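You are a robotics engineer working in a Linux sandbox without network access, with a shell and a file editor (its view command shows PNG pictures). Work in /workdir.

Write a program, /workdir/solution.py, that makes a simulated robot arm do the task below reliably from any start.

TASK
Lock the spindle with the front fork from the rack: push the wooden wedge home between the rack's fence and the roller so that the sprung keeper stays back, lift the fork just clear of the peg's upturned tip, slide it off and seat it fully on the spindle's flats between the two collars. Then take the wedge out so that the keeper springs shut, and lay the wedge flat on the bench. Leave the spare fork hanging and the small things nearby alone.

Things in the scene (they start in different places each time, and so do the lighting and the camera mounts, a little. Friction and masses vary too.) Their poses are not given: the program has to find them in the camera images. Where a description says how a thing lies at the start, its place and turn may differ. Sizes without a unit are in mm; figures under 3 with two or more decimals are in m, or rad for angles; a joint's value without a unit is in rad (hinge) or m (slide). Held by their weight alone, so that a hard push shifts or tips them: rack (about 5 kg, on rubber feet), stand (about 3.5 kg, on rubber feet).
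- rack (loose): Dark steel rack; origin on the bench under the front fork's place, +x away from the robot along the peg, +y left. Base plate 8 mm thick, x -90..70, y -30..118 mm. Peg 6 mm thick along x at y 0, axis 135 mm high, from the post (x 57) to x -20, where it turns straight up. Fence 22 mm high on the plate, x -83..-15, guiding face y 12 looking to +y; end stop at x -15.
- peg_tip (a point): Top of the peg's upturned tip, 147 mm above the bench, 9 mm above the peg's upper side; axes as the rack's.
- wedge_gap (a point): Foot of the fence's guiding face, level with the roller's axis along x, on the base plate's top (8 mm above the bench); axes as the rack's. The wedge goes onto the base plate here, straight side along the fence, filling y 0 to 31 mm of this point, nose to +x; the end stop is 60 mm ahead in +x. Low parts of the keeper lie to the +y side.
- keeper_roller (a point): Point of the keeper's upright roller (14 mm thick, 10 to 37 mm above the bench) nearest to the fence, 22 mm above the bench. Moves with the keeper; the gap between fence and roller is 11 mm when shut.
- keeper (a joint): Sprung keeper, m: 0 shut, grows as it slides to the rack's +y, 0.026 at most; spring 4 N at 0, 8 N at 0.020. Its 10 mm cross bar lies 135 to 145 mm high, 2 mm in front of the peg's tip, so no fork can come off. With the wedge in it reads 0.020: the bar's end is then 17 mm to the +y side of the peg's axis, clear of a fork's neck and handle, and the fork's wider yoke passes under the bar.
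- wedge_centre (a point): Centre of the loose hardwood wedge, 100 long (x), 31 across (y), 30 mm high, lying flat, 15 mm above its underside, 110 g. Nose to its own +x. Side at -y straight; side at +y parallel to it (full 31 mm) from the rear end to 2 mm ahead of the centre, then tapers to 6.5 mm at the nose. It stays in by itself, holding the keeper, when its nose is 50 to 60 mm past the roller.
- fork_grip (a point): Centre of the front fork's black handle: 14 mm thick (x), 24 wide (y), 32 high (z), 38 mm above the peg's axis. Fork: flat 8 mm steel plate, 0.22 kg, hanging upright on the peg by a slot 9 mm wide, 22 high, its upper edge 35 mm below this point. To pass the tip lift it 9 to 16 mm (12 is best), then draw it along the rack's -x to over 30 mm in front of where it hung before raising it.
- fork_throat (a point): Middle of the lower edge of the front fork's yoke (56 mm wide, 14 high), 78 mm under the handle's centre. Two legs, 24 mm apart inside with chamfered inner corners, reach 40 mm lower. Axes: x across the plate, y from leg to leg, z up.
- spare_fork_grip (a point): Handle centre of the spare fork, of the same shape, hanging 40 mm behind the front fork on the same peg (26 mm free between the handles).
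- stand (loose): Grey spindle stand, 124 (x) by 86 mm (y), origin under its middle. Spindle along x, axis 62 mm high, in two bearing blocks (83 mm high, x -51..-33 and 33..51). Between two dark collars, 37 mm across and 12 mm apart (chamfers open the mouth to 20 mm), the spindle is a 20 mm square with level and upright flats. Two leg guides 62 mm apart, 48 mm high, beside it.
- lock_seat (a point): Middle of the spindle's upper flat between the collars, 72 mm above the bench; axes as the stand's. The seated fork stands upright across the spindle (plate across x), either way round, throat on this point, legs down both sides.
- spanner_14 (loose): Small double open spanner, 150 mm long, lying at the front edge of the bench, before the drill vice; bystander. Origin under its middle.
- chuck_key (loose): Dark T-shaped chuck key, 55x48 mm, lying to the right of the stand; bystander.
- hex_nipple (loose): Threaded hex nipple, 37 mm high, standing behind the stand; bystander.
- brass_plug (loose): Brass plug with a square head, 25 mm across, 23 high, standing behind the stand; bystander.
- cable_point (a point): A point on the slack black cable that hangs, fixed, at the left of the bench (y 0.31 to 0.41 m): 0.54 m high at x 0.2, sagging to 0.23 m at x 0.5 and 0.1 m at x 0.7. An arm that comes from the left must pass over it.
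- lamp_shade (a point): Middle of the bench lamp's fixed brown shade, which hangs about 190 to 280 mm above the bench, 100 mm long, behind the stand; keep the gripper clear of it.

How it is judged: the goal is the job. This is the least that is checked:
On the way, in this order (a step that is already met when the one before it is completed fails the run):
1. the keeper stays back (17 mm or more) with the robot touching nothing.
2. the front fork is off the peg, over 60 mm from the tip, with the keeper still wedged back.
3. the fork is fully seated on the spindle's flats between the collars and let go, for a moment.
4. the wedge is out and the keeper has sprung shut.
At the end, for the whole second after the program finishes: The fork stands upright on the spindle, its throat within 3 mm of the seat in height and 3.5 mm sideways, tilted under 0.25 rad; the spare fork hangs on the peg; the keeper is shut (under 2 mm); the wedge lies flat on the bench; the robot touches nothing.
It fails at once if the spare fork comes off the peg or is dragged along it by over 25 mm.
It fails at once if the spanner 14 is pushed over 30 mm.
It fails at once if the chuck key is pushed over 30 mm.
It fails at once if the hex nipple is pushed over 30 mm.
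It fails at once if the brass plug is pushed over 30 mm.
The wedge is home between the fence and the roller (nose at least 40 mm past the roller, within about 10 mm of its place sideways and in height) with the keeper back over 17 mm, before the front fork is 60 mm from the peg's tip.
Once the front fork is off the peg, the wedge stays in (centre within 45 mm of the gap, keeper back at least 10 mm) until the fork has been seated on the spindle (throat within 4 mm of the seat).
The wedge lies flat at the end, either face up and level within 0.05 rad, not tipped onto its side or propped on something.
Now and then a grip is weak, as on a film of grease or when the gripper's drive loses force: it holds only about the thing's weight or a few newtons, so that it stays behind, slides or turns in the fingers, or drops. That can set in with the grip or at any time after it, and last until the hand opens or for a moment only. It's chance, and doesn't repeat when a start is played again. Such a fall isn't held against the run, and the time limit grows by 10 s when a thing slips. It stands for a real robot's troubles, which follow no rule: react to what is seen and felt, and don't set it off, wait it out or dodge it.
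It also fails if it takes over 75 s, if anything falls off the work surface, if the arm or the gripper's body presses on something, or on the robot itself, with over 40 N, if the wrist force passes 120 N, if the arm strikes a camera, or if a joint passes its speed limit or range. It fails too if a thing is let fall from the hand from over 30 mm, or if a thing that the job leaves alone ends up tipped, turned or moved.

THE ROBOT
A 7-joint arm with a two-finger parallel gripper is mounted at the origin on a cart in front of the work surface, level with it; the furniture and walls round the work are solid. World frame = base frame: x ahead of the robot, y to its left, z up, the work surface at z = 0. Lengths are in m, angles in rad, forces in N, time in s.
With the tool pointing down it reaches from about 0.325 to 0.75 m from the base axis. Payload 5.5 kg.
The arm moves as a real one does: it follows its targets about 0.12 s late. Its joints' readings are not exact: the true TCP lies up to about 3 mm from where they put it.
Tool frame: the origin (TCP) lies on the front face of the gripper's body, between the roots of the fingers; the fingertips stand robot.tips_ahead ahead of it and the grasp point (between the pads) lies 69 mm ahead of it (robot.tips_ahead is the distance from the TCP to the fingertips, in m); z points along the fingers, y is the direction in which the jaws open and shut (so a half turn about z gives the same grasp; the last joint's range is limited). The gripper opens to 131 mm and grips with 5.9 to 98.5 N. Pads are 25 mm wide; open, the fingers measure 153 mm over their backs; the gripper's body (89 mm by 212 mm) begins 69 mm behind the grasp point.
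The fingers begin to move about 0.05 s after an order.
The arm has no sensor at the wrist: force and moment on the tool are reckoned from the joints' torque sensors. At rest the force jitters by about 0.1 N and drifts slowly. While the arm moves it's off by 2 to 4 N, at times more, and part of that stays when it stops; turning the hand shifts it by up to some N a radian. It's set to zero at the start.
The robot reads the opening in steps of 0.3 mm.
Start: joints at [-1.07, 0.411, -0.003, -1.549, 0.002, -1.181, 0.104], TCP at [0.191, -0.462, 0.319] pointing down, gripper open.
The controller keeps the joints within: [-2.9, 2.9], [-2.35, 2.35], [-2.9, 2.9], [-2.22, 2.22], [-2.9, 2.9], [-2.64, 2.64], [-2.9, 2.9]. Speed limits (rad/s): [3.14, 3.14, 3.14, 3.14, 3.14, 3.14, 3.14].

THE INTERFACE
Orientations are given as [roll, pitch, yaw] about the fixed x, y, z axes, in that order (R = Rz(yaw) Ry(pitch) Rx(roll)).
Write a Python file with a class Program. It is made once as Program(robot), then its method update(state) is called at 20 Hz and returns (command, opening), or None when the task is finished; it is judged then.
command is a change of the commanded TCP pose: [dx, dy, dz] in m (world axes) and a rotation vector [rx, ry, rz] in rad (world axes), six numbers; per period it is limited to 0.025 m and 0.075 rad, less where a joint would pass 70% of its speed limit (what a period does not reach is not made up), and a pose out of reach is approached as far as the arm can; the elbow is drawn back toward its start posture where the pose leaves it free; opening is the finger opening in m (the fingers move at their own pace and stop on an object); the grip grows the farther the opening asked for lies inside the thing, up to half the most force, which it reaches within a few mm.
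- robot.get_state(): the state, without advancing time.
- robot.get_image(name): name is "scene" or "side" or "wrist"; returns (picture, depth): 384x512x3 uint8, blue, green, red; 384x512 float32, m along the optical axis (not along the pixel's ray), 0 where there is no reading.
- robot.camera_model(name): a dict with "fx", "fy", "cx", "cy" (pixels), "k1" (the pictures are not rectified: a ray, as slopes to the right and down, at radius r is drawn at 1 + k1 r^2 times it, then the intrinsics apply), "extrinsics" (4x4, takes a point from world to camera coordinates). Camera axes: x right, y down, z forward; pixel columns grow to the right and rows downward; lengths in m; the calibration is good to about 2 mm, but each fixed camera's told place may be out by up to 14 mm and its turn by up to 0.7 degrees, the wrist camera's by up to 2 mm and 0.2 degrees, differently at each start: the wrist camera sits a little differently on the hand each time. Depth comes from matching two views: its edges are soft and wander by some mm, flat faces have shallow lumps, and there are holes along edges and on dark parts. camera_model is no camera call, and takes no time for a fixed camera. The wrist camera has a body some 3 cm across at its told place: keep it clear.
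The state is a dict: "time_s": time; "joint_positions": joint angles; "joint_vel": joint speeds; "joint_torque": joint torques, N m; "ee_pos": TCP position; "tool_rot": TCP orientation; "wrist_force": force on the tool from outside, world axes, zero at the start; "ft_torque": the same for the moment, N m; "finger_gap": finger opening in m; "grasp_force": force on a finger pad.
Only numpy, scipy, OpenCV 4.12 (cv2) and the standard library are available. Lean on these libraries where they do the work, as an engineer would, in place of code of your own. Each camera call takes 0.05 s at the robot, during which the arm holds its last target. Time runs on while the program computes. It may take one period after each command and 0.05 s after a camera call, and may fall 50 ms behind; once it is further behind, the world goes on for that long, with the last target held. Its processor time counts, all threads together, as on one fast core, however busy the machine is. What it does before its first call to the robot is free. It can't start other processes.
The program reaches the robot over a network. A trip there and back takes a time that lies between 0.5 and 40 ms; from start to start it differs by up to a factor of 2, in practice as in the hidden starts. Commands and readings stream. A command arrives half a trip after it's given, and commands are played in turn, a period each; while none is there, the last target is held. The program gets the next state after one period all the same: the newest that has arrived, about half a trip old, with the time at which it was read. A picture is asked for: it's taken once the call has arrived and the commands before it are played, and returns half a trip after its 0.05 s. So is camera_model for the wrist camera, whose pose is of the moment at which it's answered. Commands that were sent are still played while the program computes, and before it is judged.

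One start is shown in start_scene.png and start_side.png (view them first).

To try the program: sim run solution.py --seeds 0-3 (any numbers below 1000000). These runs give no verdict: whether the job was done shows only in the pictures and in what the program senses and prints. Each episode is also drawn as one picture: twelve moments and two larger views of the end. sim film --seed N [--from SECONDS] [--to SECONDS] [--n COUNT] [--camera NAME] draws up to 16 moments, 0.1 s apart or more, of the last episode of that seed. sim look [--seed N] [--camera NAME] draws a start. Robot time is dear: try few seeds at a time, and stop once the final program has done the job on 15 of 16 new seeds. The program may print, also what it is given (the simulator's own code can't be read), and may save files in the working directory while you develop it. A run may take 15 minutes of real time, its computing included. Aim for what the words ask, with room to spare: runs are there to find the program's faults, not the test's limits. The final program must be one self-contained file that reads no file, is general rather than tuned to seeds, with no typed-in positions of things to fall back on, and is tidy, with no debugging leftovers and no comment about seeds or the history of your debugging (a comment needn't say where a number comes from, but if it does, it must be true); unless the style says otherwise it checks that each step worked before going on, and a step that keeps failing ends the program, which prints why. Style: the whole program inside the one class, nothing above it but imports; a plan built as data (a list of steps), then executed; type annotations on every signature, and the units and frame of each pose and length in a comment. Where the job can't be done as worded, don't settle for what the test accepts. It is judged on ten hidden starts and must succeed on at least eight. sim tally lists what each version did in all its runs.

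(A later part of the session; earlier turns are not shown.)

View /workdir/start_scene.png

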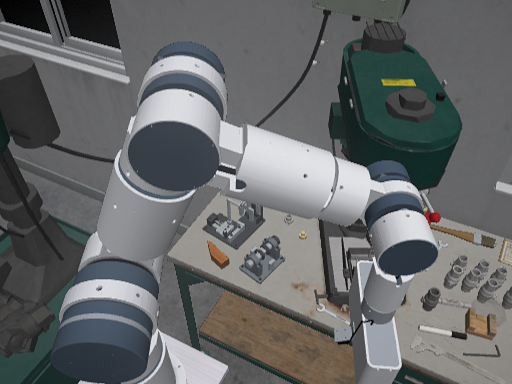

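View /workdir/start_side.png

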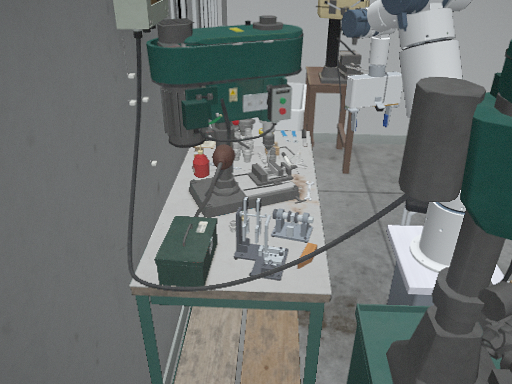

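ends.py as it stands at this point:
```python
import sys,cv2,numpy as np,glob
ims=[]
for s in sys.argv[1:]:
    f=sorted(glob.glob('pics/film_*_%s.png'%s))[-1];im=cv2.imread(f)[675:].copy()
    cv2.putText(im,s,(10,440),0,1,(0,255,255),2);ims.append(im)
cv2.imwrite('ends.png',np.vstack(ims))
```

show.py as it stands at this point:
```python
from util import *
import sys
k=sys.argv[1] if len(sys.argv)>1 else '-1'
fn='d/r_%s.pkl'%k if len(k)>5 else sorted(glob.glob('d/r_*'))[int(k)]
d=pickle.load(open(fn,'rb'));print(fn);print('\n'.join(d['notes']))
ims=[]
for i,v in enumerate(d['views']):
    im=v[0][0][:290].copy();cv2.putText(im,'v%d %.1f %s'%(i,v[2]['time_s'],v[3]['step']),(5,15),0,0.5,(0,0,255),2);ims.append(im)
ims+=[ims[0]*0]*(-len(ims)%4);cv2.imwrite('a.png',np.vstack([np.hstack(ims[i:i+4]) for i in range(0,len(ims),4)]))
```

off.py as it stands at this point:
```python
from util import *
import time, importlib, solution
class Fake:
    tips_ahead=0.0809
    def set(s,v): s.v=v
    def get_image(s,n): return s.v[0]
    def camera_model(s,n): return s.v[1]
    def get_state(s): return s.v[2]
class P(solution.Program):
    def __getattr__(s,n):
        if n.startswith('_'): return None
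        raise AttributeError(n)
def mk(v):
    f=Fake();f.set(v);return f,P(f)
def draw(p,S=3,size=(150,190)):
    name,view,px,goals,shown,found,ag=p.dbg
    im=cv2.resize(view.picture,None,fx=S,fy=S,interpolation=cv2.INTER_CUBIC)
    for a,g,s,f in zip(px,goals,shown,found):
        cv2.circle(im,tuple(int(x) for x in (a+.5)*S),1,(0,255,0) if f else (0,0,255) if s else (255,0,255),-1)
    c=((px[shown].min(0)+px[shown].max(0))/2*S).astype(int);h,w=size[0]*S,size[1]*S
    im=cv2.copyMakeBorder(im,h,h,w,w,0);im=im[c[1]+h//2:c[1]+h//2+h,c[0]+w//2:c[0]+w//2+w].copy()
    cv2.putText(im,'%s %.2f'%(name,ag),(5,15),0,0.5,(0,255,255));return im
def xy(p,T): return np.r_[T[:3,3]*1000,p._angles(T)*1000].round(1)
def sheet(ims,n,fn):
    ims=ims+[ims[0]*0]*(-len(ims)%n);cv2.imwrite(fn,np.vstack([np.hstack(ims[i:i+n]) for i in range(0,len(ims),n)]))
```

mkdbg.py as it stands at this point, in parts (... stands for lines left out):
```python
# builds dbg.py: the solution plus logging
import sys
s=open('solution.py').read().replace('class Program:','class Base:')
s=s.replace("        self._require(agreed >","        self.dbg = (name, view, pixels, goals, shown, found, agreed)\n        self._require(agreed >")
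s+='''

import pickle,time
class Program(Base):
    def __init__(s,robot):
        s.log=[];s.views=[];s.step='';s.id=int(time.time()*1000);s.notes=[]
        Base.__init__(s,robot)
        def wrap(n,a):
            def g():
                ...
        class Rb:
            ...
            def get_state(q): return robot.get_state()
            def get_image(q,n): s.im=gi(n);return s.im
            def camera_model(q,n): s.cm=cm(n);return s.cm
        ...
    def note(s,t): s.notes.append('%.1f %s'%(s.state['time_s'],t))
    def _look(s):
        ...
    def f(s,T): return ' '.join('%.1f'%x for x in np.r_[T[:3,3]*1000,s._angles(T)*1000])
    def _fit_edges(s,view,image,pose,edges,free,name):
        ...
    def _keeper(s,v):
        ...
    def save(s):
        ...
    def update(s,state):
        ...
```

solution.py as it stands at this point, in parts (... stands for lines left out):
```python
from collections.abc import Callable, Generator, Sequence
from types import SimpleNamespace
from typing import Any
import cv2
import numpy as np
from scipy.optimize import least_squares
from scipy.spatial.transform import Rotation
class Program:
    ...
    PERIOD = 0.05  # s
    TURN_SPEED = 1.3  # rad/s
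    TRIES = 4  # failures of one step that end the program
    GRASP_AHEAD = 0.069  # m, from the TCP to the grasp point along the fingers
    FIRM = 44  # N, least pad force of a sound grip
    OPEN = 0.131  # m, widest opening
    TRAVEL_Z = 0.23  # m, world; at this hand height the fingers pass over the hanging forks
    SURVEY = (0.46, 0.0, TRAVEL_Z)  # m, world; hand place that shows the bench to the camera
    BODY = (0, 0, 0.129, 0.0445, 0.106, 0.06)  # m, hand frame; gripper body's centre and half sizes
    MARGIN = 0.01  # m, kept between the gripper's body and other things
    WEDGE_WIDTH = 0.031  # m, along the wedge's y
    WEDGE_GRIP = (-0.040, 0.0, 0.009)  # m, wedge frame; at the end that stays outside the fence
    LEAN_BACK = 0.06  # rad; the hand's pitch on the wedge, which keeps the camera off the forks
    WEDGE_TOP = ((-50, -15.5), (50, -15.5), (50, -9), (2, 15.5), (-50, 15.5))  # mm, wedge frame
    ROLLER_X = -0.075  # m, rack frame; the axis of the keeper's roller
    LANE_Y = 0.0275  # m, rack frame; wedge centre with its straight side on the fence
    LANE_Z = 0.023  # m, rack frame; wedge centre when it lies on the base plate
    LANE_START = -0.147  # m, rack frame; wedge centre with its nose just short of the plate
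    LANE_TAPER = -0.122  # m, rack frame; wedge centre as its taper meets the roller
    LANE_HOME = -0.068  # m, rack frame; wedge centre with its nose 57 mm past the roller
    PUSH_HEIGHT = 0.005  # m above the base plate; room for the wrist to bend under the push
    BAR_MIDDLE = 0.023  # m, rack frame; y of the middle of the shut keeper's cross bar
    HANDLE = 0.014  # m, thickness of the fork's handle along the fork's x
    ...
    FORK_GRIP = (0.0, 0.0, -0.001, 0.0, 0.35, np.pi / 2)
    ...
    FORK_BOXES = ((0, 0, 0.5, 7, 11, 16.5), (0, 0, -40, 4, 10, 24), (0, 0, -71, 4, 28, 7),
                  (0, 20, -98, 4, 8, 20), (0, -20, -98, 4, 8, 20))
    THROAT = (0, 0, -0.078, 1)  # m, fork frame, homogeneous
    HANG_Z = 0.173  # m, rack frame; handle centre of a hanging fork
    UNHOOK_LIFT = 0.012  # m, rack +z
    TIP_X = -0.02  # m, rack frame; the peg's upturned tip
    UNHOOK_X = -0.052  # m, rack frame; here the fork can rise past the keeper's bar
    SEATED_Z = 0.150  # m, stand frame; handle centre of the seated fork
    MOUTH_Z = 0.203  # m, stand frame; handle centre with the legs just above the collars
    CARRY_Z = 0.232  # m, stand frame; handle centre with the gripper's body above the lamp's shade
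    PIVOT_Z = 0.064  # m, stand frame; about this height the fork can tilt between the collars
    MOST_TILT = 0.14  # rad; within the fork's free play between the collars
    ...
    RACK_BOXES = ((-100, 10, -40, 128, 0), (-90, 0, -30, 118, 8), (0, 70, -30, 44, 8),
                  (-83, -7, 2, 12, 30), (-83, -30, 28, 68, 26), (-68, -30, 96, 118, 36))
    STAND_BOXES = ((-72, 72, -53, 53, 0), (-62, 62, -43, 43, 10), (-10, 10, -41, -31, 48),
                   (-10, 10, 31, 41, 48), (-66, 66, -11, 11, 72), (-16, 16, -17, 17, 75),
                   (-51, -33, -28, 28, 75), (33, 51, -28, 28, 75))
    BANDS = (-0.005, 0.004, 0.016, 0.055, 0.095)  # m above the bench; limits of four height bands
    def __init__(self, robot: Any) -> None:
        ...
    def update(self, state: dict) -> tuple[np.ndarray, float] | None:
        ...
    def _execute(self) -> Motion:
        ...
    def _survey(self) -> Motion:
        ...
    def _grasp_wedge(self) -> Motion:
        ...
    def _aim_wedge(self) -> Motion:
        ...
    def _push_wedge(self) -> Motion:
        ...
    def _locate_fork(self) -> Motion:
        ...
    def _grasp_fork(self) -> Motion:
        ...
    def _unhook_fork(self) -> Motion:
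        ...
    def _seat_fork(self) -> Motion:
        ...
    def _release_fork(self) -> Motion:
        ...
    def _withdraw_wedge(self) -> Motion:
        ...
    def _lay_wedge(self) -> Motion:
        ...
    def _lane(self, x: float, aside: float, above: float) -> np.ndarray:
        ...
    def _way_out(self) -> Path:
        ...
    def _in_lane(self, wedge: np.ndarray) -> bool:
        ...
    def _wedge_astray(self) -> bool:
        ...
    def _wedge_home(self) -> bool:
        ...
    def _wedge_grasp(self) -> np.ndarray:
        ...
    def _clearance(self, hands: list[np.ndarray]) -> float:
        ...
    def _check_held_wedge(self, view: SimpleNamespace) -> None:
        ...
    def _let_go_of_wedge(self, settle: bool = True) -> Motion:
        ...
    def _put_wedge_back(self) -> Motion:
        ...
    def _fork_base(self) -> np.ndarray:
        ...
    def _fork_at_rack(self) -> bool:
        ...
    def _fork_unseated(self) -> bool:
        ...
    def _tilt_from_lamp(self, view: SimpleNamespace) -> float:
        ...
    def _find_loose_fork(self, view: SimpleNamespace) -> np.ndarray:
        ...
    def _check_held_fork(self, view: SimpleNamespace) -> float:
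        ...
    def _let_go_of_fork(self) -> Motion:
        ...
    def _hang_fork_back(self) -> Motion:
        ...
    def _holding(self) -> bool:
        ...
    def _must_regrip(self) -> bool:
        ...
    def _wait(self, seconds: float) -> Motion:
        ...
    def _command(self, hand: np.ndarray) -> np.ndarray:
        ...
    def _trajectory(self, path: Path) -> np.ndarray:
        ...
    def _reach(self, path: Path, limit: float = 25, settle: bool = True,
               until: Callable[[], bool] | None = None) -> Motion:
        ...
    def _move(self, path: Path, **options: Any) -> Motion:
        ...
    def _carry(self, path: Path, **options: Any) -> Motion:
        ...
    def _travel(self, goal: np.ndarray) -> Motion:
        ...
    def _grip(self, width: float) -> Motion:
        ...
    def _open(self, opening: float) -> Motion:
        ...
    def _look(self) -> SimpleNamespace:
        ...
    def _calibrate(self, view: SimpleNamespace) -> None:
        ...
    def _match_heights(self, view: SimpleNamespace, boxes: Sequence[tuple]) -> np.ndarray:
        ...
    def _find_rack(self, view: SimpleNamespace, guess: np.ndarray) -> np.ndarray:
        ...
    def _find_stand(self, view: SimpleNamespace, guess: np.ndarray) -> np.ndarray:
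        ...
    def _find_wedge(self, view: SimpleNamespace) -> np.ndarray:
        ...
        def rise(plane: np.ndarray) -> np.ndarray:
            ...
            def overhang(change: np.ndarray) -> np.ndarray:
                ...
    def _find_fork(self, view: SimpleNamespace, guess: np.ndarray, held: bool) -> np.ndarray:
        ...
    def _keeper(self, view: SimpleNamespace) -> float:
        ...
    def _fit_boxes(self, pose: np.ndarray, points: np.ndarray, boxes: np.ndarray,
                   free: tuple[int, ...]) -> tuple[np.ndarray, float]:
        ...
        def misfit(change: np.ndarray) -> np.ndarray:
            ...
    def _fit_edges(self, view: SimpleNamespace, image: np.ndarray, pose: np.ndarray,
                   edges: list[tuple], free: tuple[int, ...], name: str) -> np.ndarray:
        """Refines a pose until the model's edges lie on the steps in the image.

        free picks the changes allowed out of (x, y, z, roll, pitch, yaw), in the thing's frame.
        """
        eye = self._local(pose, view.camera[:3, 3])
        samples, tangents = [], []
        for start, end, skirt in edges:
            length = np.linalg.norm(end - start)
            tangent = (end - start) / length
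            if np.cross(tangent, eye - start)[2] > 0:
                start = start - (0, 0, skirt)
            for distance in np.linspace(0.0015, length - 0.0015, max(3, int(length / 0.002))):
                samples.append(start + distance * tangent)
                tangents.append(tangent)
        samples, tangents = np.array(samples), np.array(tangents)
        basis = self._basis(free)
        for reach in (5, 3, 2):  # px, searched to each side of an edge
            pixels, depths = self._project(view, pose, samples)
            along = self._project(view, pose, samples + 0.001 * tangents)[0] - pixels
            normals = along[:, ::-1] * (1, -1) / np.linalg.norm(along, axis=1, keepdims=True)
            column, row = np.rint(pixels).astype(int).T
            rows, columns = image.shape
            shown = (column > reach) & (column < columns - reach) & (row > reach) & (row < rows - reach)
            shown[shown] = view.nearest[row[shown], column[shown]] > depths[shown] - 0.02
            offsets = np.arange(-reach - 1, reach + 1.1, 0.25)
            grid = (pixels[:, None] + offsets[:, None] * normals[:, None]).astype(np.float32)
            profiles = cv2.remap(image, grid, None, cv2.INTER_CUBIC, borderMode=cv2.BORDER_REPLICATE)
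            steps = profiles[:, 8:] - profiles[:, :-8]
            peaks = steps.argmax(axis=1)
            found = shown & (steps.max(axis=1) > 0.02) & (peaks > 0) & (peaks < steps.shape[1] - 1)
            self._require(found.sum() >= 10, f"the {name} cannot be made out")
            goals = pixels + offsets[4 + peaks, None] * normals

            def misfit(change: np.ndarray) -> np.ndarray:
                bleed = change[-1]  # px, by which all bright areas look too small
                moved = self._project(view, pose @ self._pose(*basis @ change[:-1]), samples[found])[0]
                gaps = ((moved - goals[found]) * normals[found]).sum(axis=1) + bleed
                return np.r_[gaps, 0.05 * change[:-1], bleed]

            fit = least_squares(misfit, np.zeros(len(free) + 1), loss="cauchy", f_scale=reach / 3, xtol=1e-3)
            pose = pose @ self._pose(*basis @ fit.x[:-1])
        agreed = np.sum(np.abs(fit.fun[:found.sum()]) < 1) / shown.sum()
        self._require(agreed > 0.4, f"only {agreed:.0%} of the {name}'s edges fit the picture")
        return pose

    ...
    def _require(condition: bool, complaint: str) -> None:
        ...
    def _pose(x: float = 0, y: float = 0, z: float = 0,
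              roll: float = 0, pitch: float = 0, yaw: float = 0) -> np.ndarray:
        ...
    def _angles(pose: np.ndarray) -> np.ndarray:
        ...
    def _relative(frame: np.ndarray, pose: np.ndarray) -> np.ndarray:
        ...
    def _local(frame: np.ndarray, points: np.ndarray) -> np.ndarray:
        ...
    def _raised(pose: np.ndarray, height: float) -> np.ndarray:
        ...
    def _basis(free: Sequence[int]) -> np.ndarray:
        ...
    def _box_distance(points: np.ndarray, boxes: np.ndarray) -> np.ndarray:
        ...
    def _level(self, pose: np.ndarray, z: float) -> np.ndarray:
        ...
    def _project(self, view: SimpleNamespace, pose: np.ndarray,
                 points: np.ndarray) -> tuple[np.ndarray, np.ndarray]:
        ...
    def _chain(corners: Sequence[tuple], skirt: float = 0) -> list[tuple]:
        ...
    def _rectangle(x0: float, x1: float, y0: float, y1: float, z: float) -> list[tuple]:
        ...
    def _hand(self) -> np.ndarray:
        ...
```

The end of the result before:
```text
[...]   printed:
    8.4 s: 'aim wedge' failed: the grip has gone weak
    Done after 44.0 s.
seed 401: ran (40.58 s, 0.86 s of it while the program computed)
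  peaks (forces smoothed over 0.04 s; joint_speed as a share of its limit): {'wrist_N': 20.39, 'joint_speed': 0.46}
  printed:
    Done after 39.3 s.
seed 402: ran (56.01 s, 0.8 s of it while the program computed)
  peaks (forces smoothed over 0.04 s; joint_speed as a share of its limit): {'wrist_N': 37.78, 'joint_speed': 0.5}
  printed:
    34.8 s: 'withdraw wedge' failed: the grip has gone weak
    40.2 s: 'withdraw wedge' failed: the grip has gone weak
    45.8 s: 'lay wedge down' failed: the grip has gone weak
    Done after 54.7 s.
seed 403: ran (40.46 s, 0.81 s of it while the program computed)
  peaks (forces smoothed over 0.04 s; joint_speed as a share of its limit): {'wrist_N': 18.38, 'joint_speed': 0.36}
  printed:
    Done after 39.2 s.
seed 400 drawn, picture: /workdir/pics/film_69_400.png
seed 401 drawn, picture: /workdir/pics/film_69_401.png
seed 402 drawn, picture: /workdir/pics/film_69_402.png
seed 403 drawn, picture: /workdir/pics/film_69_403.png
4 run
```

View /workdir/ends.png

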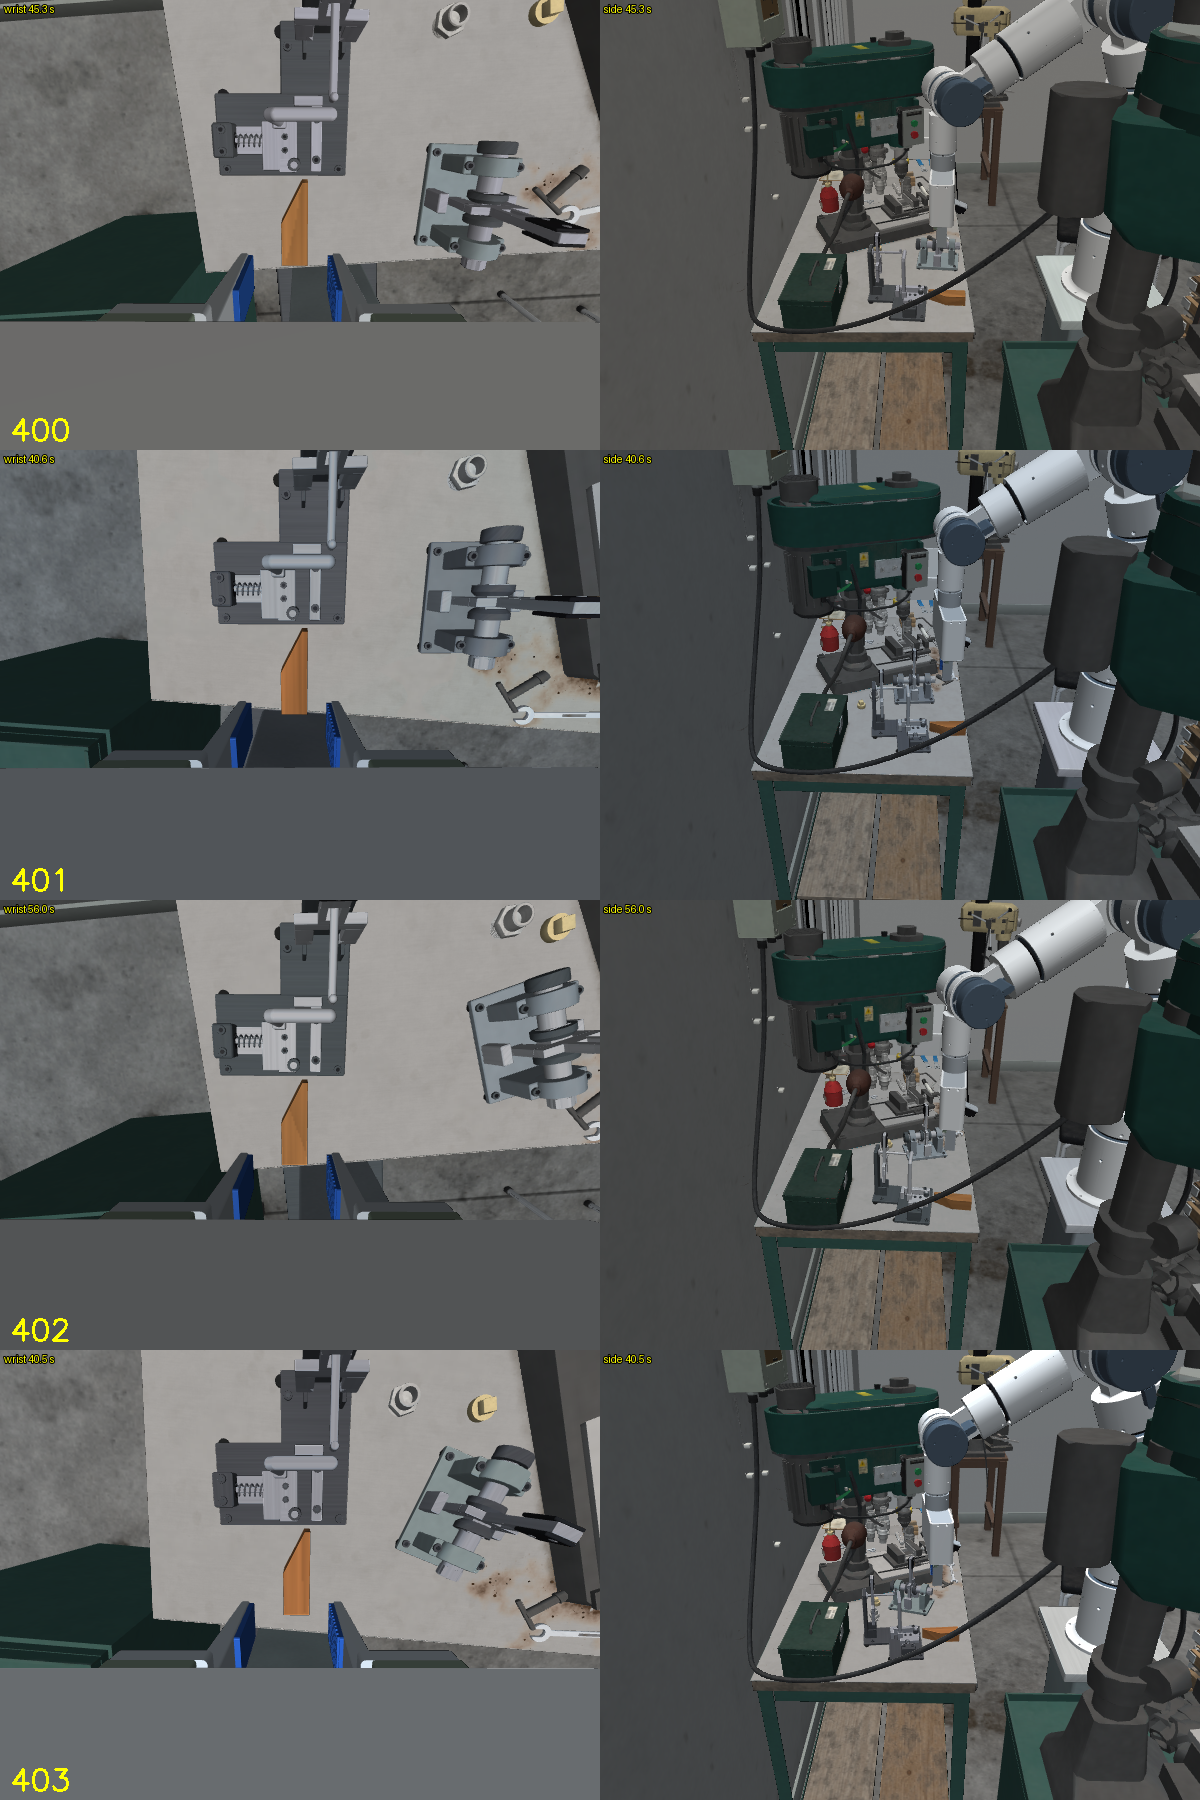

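```bash
cd /workdir && sim run solution.py --seeds 404-407; python3 ends.py 404 405 406 407
```

View /workdir/ends.png

```text
seed 404: ran (40.23 s, 0.8 s of it while the program computed)
  peaks (forces smoothed over 0.04 s; joint_speed as a share of its limit): {'wrist_N': 22.47, 'joint_speed': 0.42}
  printed:
    Done after 38.9 s.
seed 405: ran (45.28 s, 0.8 s of it while the program computed)
  peaks (forces smoothed over 0.04 s; joint_speed as a share of its limit): {'wrist_N': 20.01, 'joint_speed': 0.43}
  printed:
    8.3 s: 'aim wedge' failed: the grip has gone weak
    Done after 44.0 s.
seed 406: ran (39.73 s, 0.8 s of it while the program computed)
  peaks (forces smoothed over 0.04 s; joint_speed as a share of its limit): {'wrist_N': 17.04, 'joint_speed': 0.49}
  printed:
    Done after 38.4 s.
seed 407: ran (40.81 s, 0.8 s of it while the program computed)
  peaks (forces smoothed over 0.04 s; joint_speed as a share of its limit): {'wrist_N': 17.93, 'joint_speed': 0.45}
  printed:
    Done after 39.5 s.
seed 404 drawn, picture: /workdir/pics/film_73_404.png
seed 405 drawn, picture: /workdir/pics/film_73_405.png
seed 406 drawn, picture: /workdir/pics/film_73_406.png
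seed 407 drawn, picture: /workdir/pics/film_73_407.png
4 run
```

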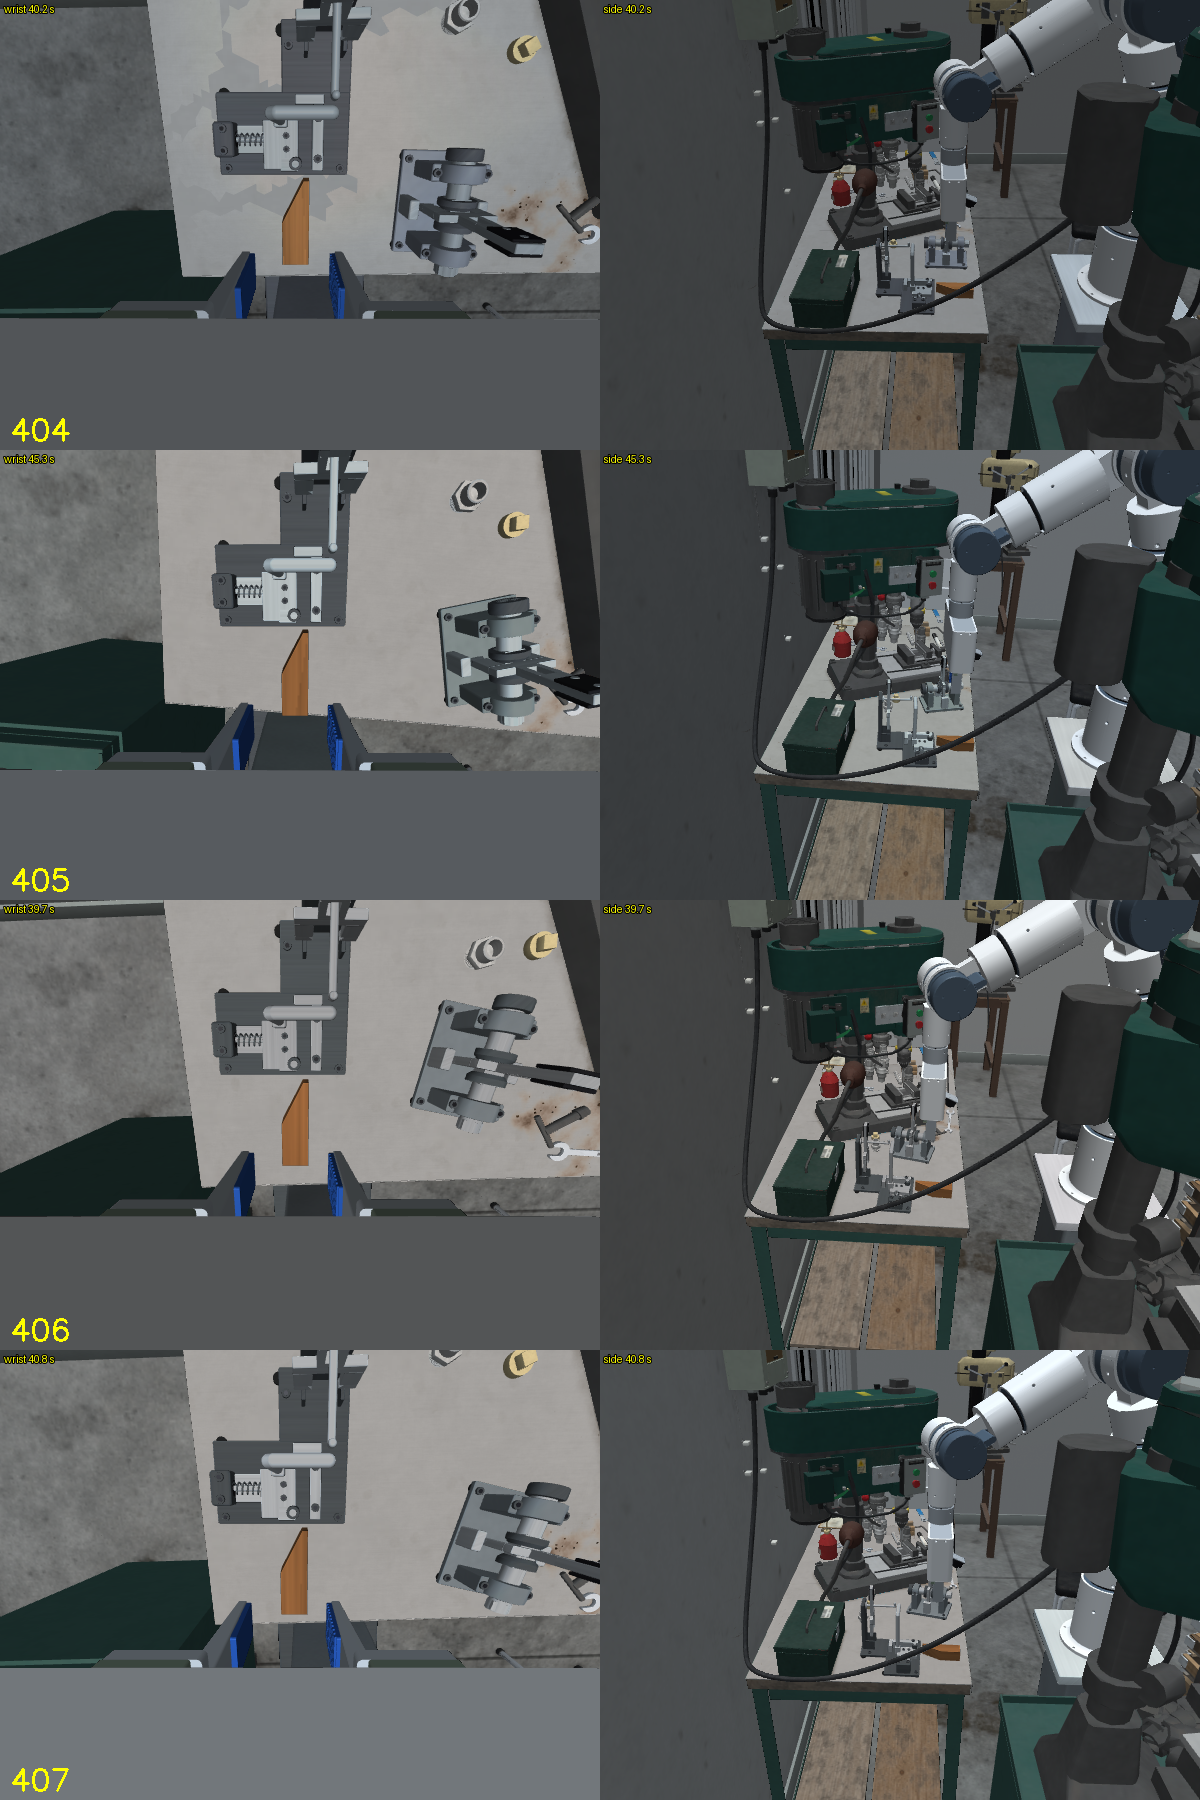

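```bash
cd /workdir && sim run solution.py --seeds 408-411; python3 ends.py 408 409 410 411
```

View /workdir/ends.png

```text
seed 408: ran (46.38 s, 0.89 s of it while the program computed)
  peaks (forces smoothed over 0.04 s; joint_speed as a share of its limit): {'wrist_N': 20.22, 'joint_speed': 0.5}
  printed:
    20.8 s: 'unhook fork' failed: the grip has gone weak
    Done after 45.1 s.
seed 409: ran (45.53 s, 0.87 s of it while the program computed)
  peaks (forces smoothed over 0.04 s; joint_speed as a share of its limit): {'wrist_N': 22.37, 'joint_speed': 0.47}
  printed:
    20.3 s: 'unhook fork' failed: the grip has gone weak
    Done after 44.2 s.
seed 410: ran (43.41 s, 0.45 s of it while the program computed)
  peaks (forces smoothed over 0.04 s; joint_speed as a share of its limit): {'wrist_N': 41.82, 'joint_speed': 0.44}
  printed:
    9.3 s: 'aim wedge' failed: the grip has gone weak
    16.8 s: 'push wedge home' failed: the hand met over 40 N of resistance
    22.0 s: 'aim wedge' failed: the grip has gone weak
    29.2 s: 'push wedge home' failed: the hand met over 40 N of resistance
    35.5 s: 'aim wedge' failed: only 12% of the rack's edges fit the picture
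    40.4 s: 'aim wedge' failed: only 11% of the rack's edges fit the picture
    Giving up: 'aim wedge' failed 4 times.
seed 411: ran (40.73 s, 0.78 s of it while the program computed)
  peaks (forces smoothed over 0.04 s; joint_speed as a share of its limit): {'wrist_N': 22.05, 'joint_speed': 0.44}
  printed:
    Done after 39.4 s.
seed 408 drawn, picture: /workdir/pics/film_77_408.png
seed 409 drawn, picture: /workdir/pics/film_77_409.png
seed 410 drawn, picture: /workdir/pics/film_77_410.png
seed 411 drawn, picture: /workdir/pics/film_77_411.png
4 run
```

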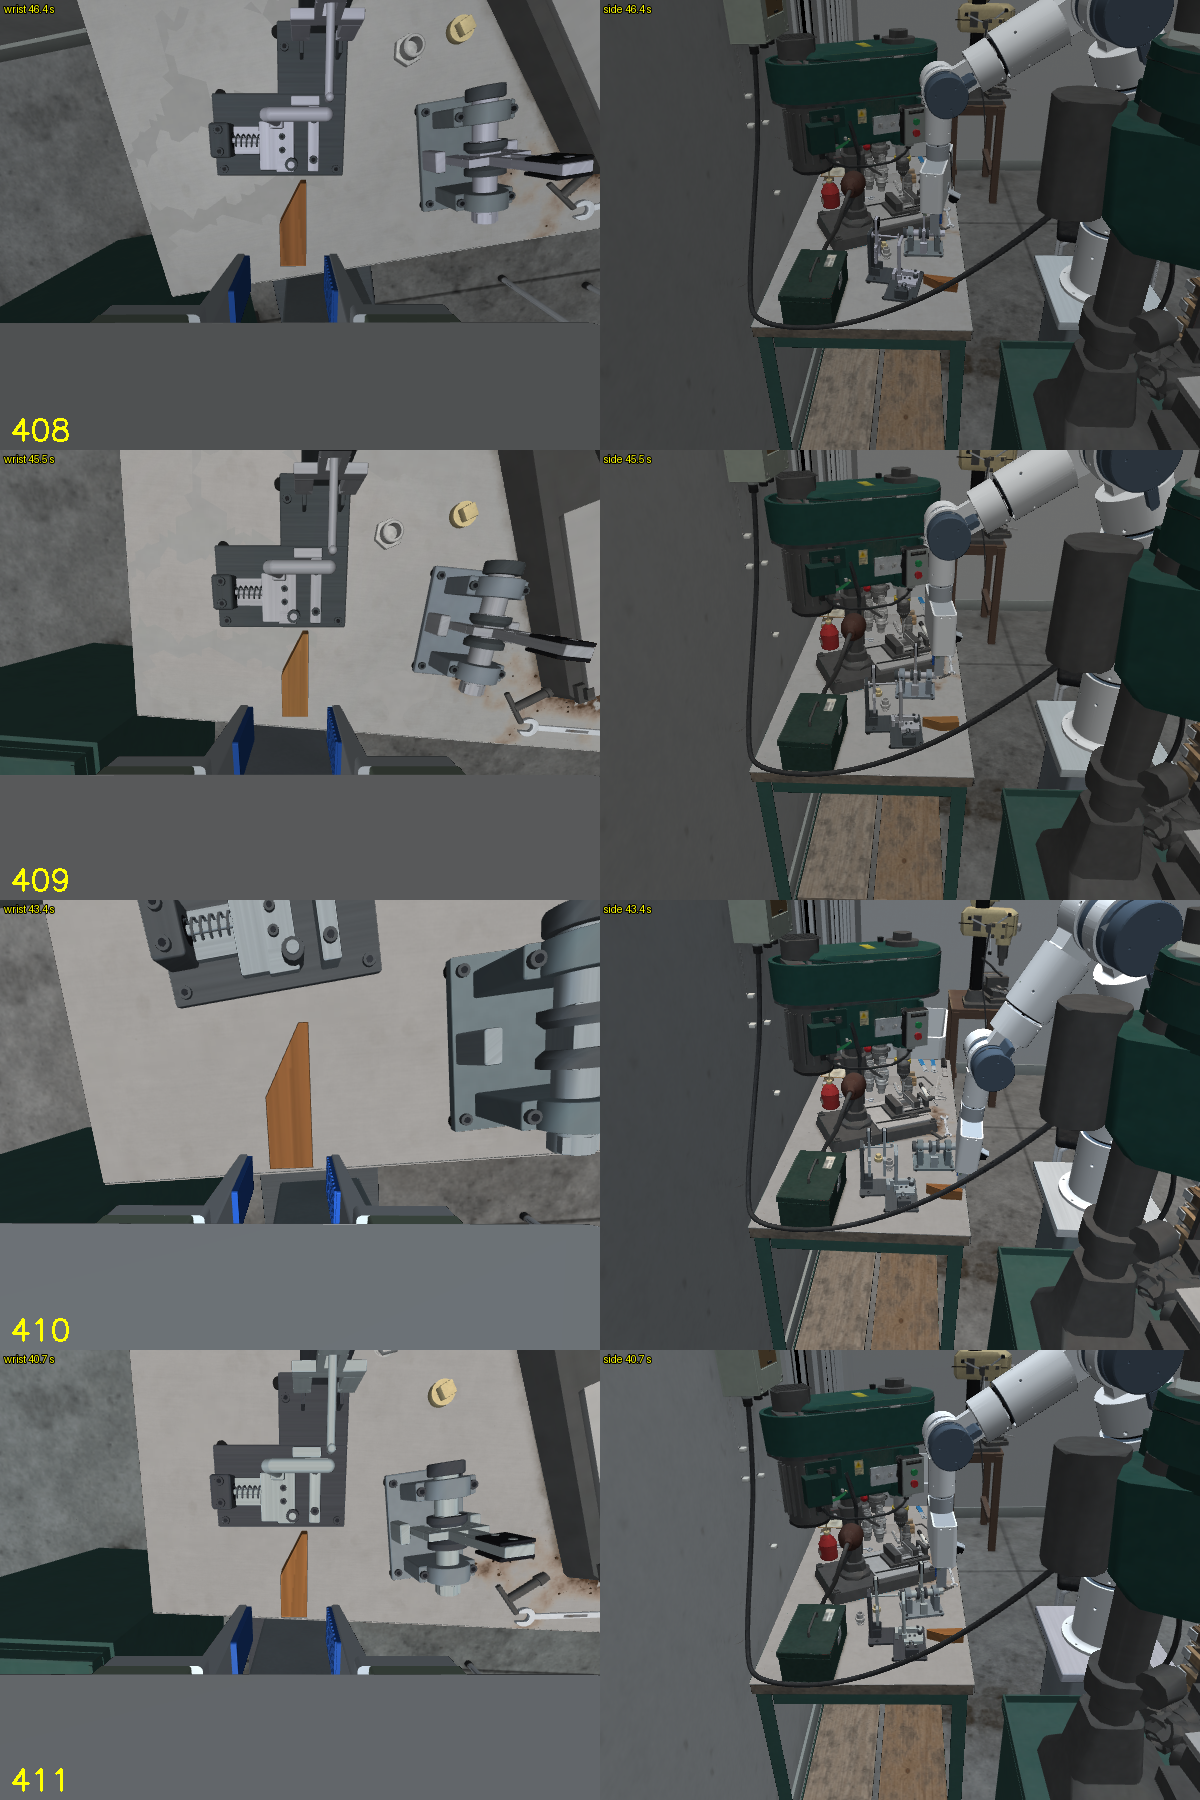

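```bash
cd /workdir && sim film --seed 410 --from 13 --to 17.5 --n 16 --camera wrist; cp $(ls -t pics/part_*410.png | head -1) b.png;  sim film --seed 410 --from 24.5 --to 30.5 --n 16 --camera wrist; cp $(ls -t pics/part_*410.png | head -1) c.png; python3 -c "
import cv2,numpy as np
a=np.vstack([cv2.imread('b.png'),cv2.imread('c.png')]);a=np.vstack([a[i:i+165] for i in range(0,1800,225)]);cv2.imwrite('a.png',cv2.resize(a,None,fx=1.4,fy=1.4,interpolation=cv2.INTER_CUBIC))"
```

View /workdir/a.png

```text
picture: /workdir/pics/part_5_410.png
picture: /workdir/pics/part_6_410.png
```

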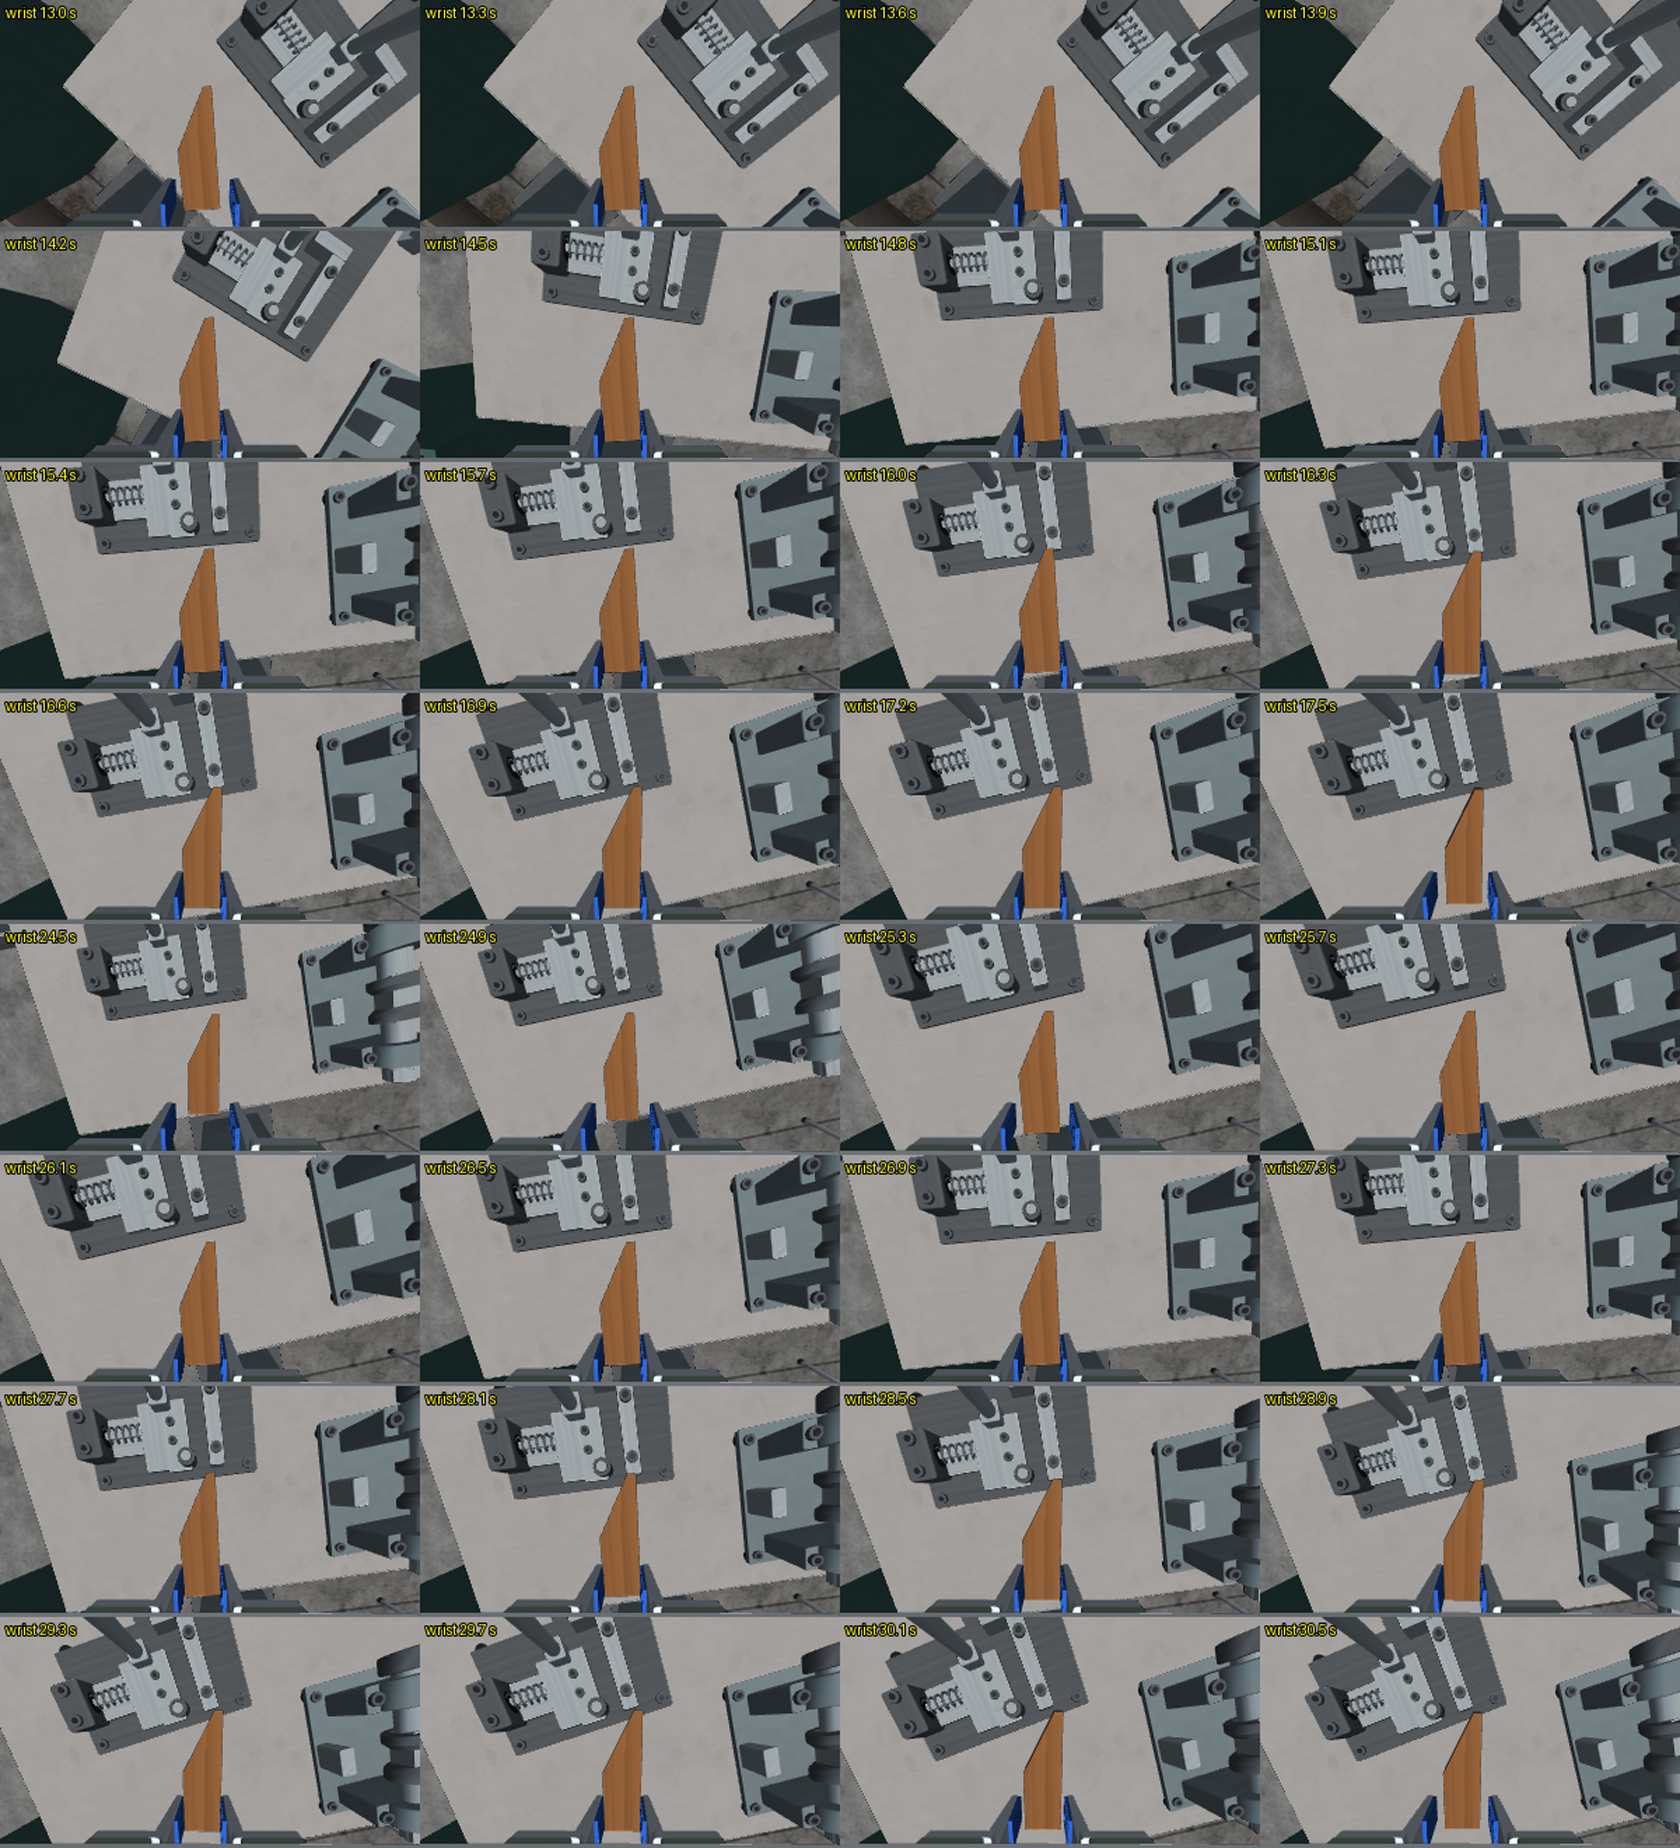

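```bash
cd /workdir && md5sum solution.py; python3 mkdbg.py; cat >> dbg.py <<'EOF'

class Dbg(Program): pass
class Program(Dbg):
    def update(s,state):
        if s.step=='push wedge home': s.save();return None
        return Dbg.update(s,state)
EOF
sim run dbg.py --seeds 410; python3 show.py -1 | cut -c1-230; cat > wv.py <<'EOF'
from off import *
import sys
src=open('solution.py').read().replace("        self._require(agreed >","        self.dbg = (name, view, pixels, goals, shown, found, agreed)\n        self._require(agreed >")
ns={};exec(src,ns);ims=[]
d=pickle.load(open(sorted(glob.glob('d/r_*'))[-1],'rb'));V=d['views'];f=Fake();f.set(V[0]);p=ns['Program'](f)
for i,X in enumerate(V[1:],1):
    f.set(X);p.camera_shift=X[3]['shift'];v=p._look()
    try: T=p._find_wedge(v);print(i,xy(p,p._relative(v.hand,T)))
    except RuntimeError as e: print(i,e)
    ims.append(draw(p,4,(190,130)))
sheet(ims,4,'b.png')
EOF
python3 wv.py
```

View /workdir/b.png

```text
3b8d648728fa95a080c7c0bda3cbade2  solution.py
seed 410: ran (11.78 s, 0.47 s of it while the program computed)
  peaks (forces smoothed over 0.04 s; joint_speed as a share of its limit): {'wrist_N': 2.64, 'joint_speed': 0.44}
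seed 410 drawn, picture: /workdir/pics/film_78_410.png
1 run
d/r_1799226026028.pkl
0.0 STEP survey
2.8   v0 finger pads 460.6 -4.5 235.6 -0.6 -13.9 -0.7 ag 0.84 | rack 460.6 -4.5 235.6 -0.6 -13.9 -0.7 | stand 460.6 -4.5 235.6 -0.6 -13.9 -0.7 | hand -1.0 -1.2 -0.2 0.0 0.0 -0.0
2.8   v1 rack 583.6 4.0 1.2 0.0 0.0 -51.0 ag 0.88 | rack 583.6 4.0 1.2 0.0 0.0 -51.0 | stand 583.6 4.0 1.2 0.0 0.0 -51.0 | hand 118.9 7.5 -236.2 -0.2 13.8 -50.1
2.8   v1 stand 467.8 -125.8 1.2 0.0 0.0 44.4 ag 0.96 | rack -109.1 -135.4 0.0 0.0 0.0 95.4 | stand 467.8 -125.8 1.2 0.0 0.0 44.4 | hand 3.2 -122.3 -234.7 1.2 13.8 45.3
2.8   v1 wedge 425.9 38.1 14.7 13.5 -1.8 1373.4 ag 1.00 | rack -159.2 26.1 13.5 13.5 -1.8 1424.4 | stand -34.6 165.5 13.5 13.5 -1.8 1329.1 | hand -38.7 41.5 -220.5 27.1 0.4 1374.3
3.4 STEP grasp wedge
6.0   v2 wedge 424.6 38.0 15.1 -8.1 -1.6 1375.1 ag 1.00 | rack -160.5 25.9 13.8 -8.1 -1.6 1426.1 | stand -35.9 165.5 13.8 -8.1 -1.6 1330.7 | hand 36.6 1.7 -50.8 -6.4 58.6 1.7
7.8 STEP aim wedge
10.4   v3 rack 582.4 3.8 1.4 0.0 0.0 -46.7 ag 0.85 | rack -1.3 -0.2 0.1 0.0 0.0 4.3 | stand 120.2 124.4 0.1 0.0 0.0 -91.1 | hand 183.5 -29.3 -46.9 1.3 57.0 4.7
10.4   v3 wedge 437.6 41.0 28.6 -4.2 2.7 -44.1 ag 1.00 | rack -146.4 30.3 27.2 -4.2 2.7 2.7 | stand -22.8 167.9 27.4 -4.2 2.7 -88.5 | hand 38.8 0.3 -11.3 -2.8 59.7 7.3
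10.4 STEP push wedge home
1 [ -38.7   41.5 -220.5   27.1    0.4 1374.3]
2 [ 36.6   1.7 -50.8  -6.4  58.6   1.7]
3 [ 38.8   0.3 -11.3  -2.8  59.7   7.3]
```

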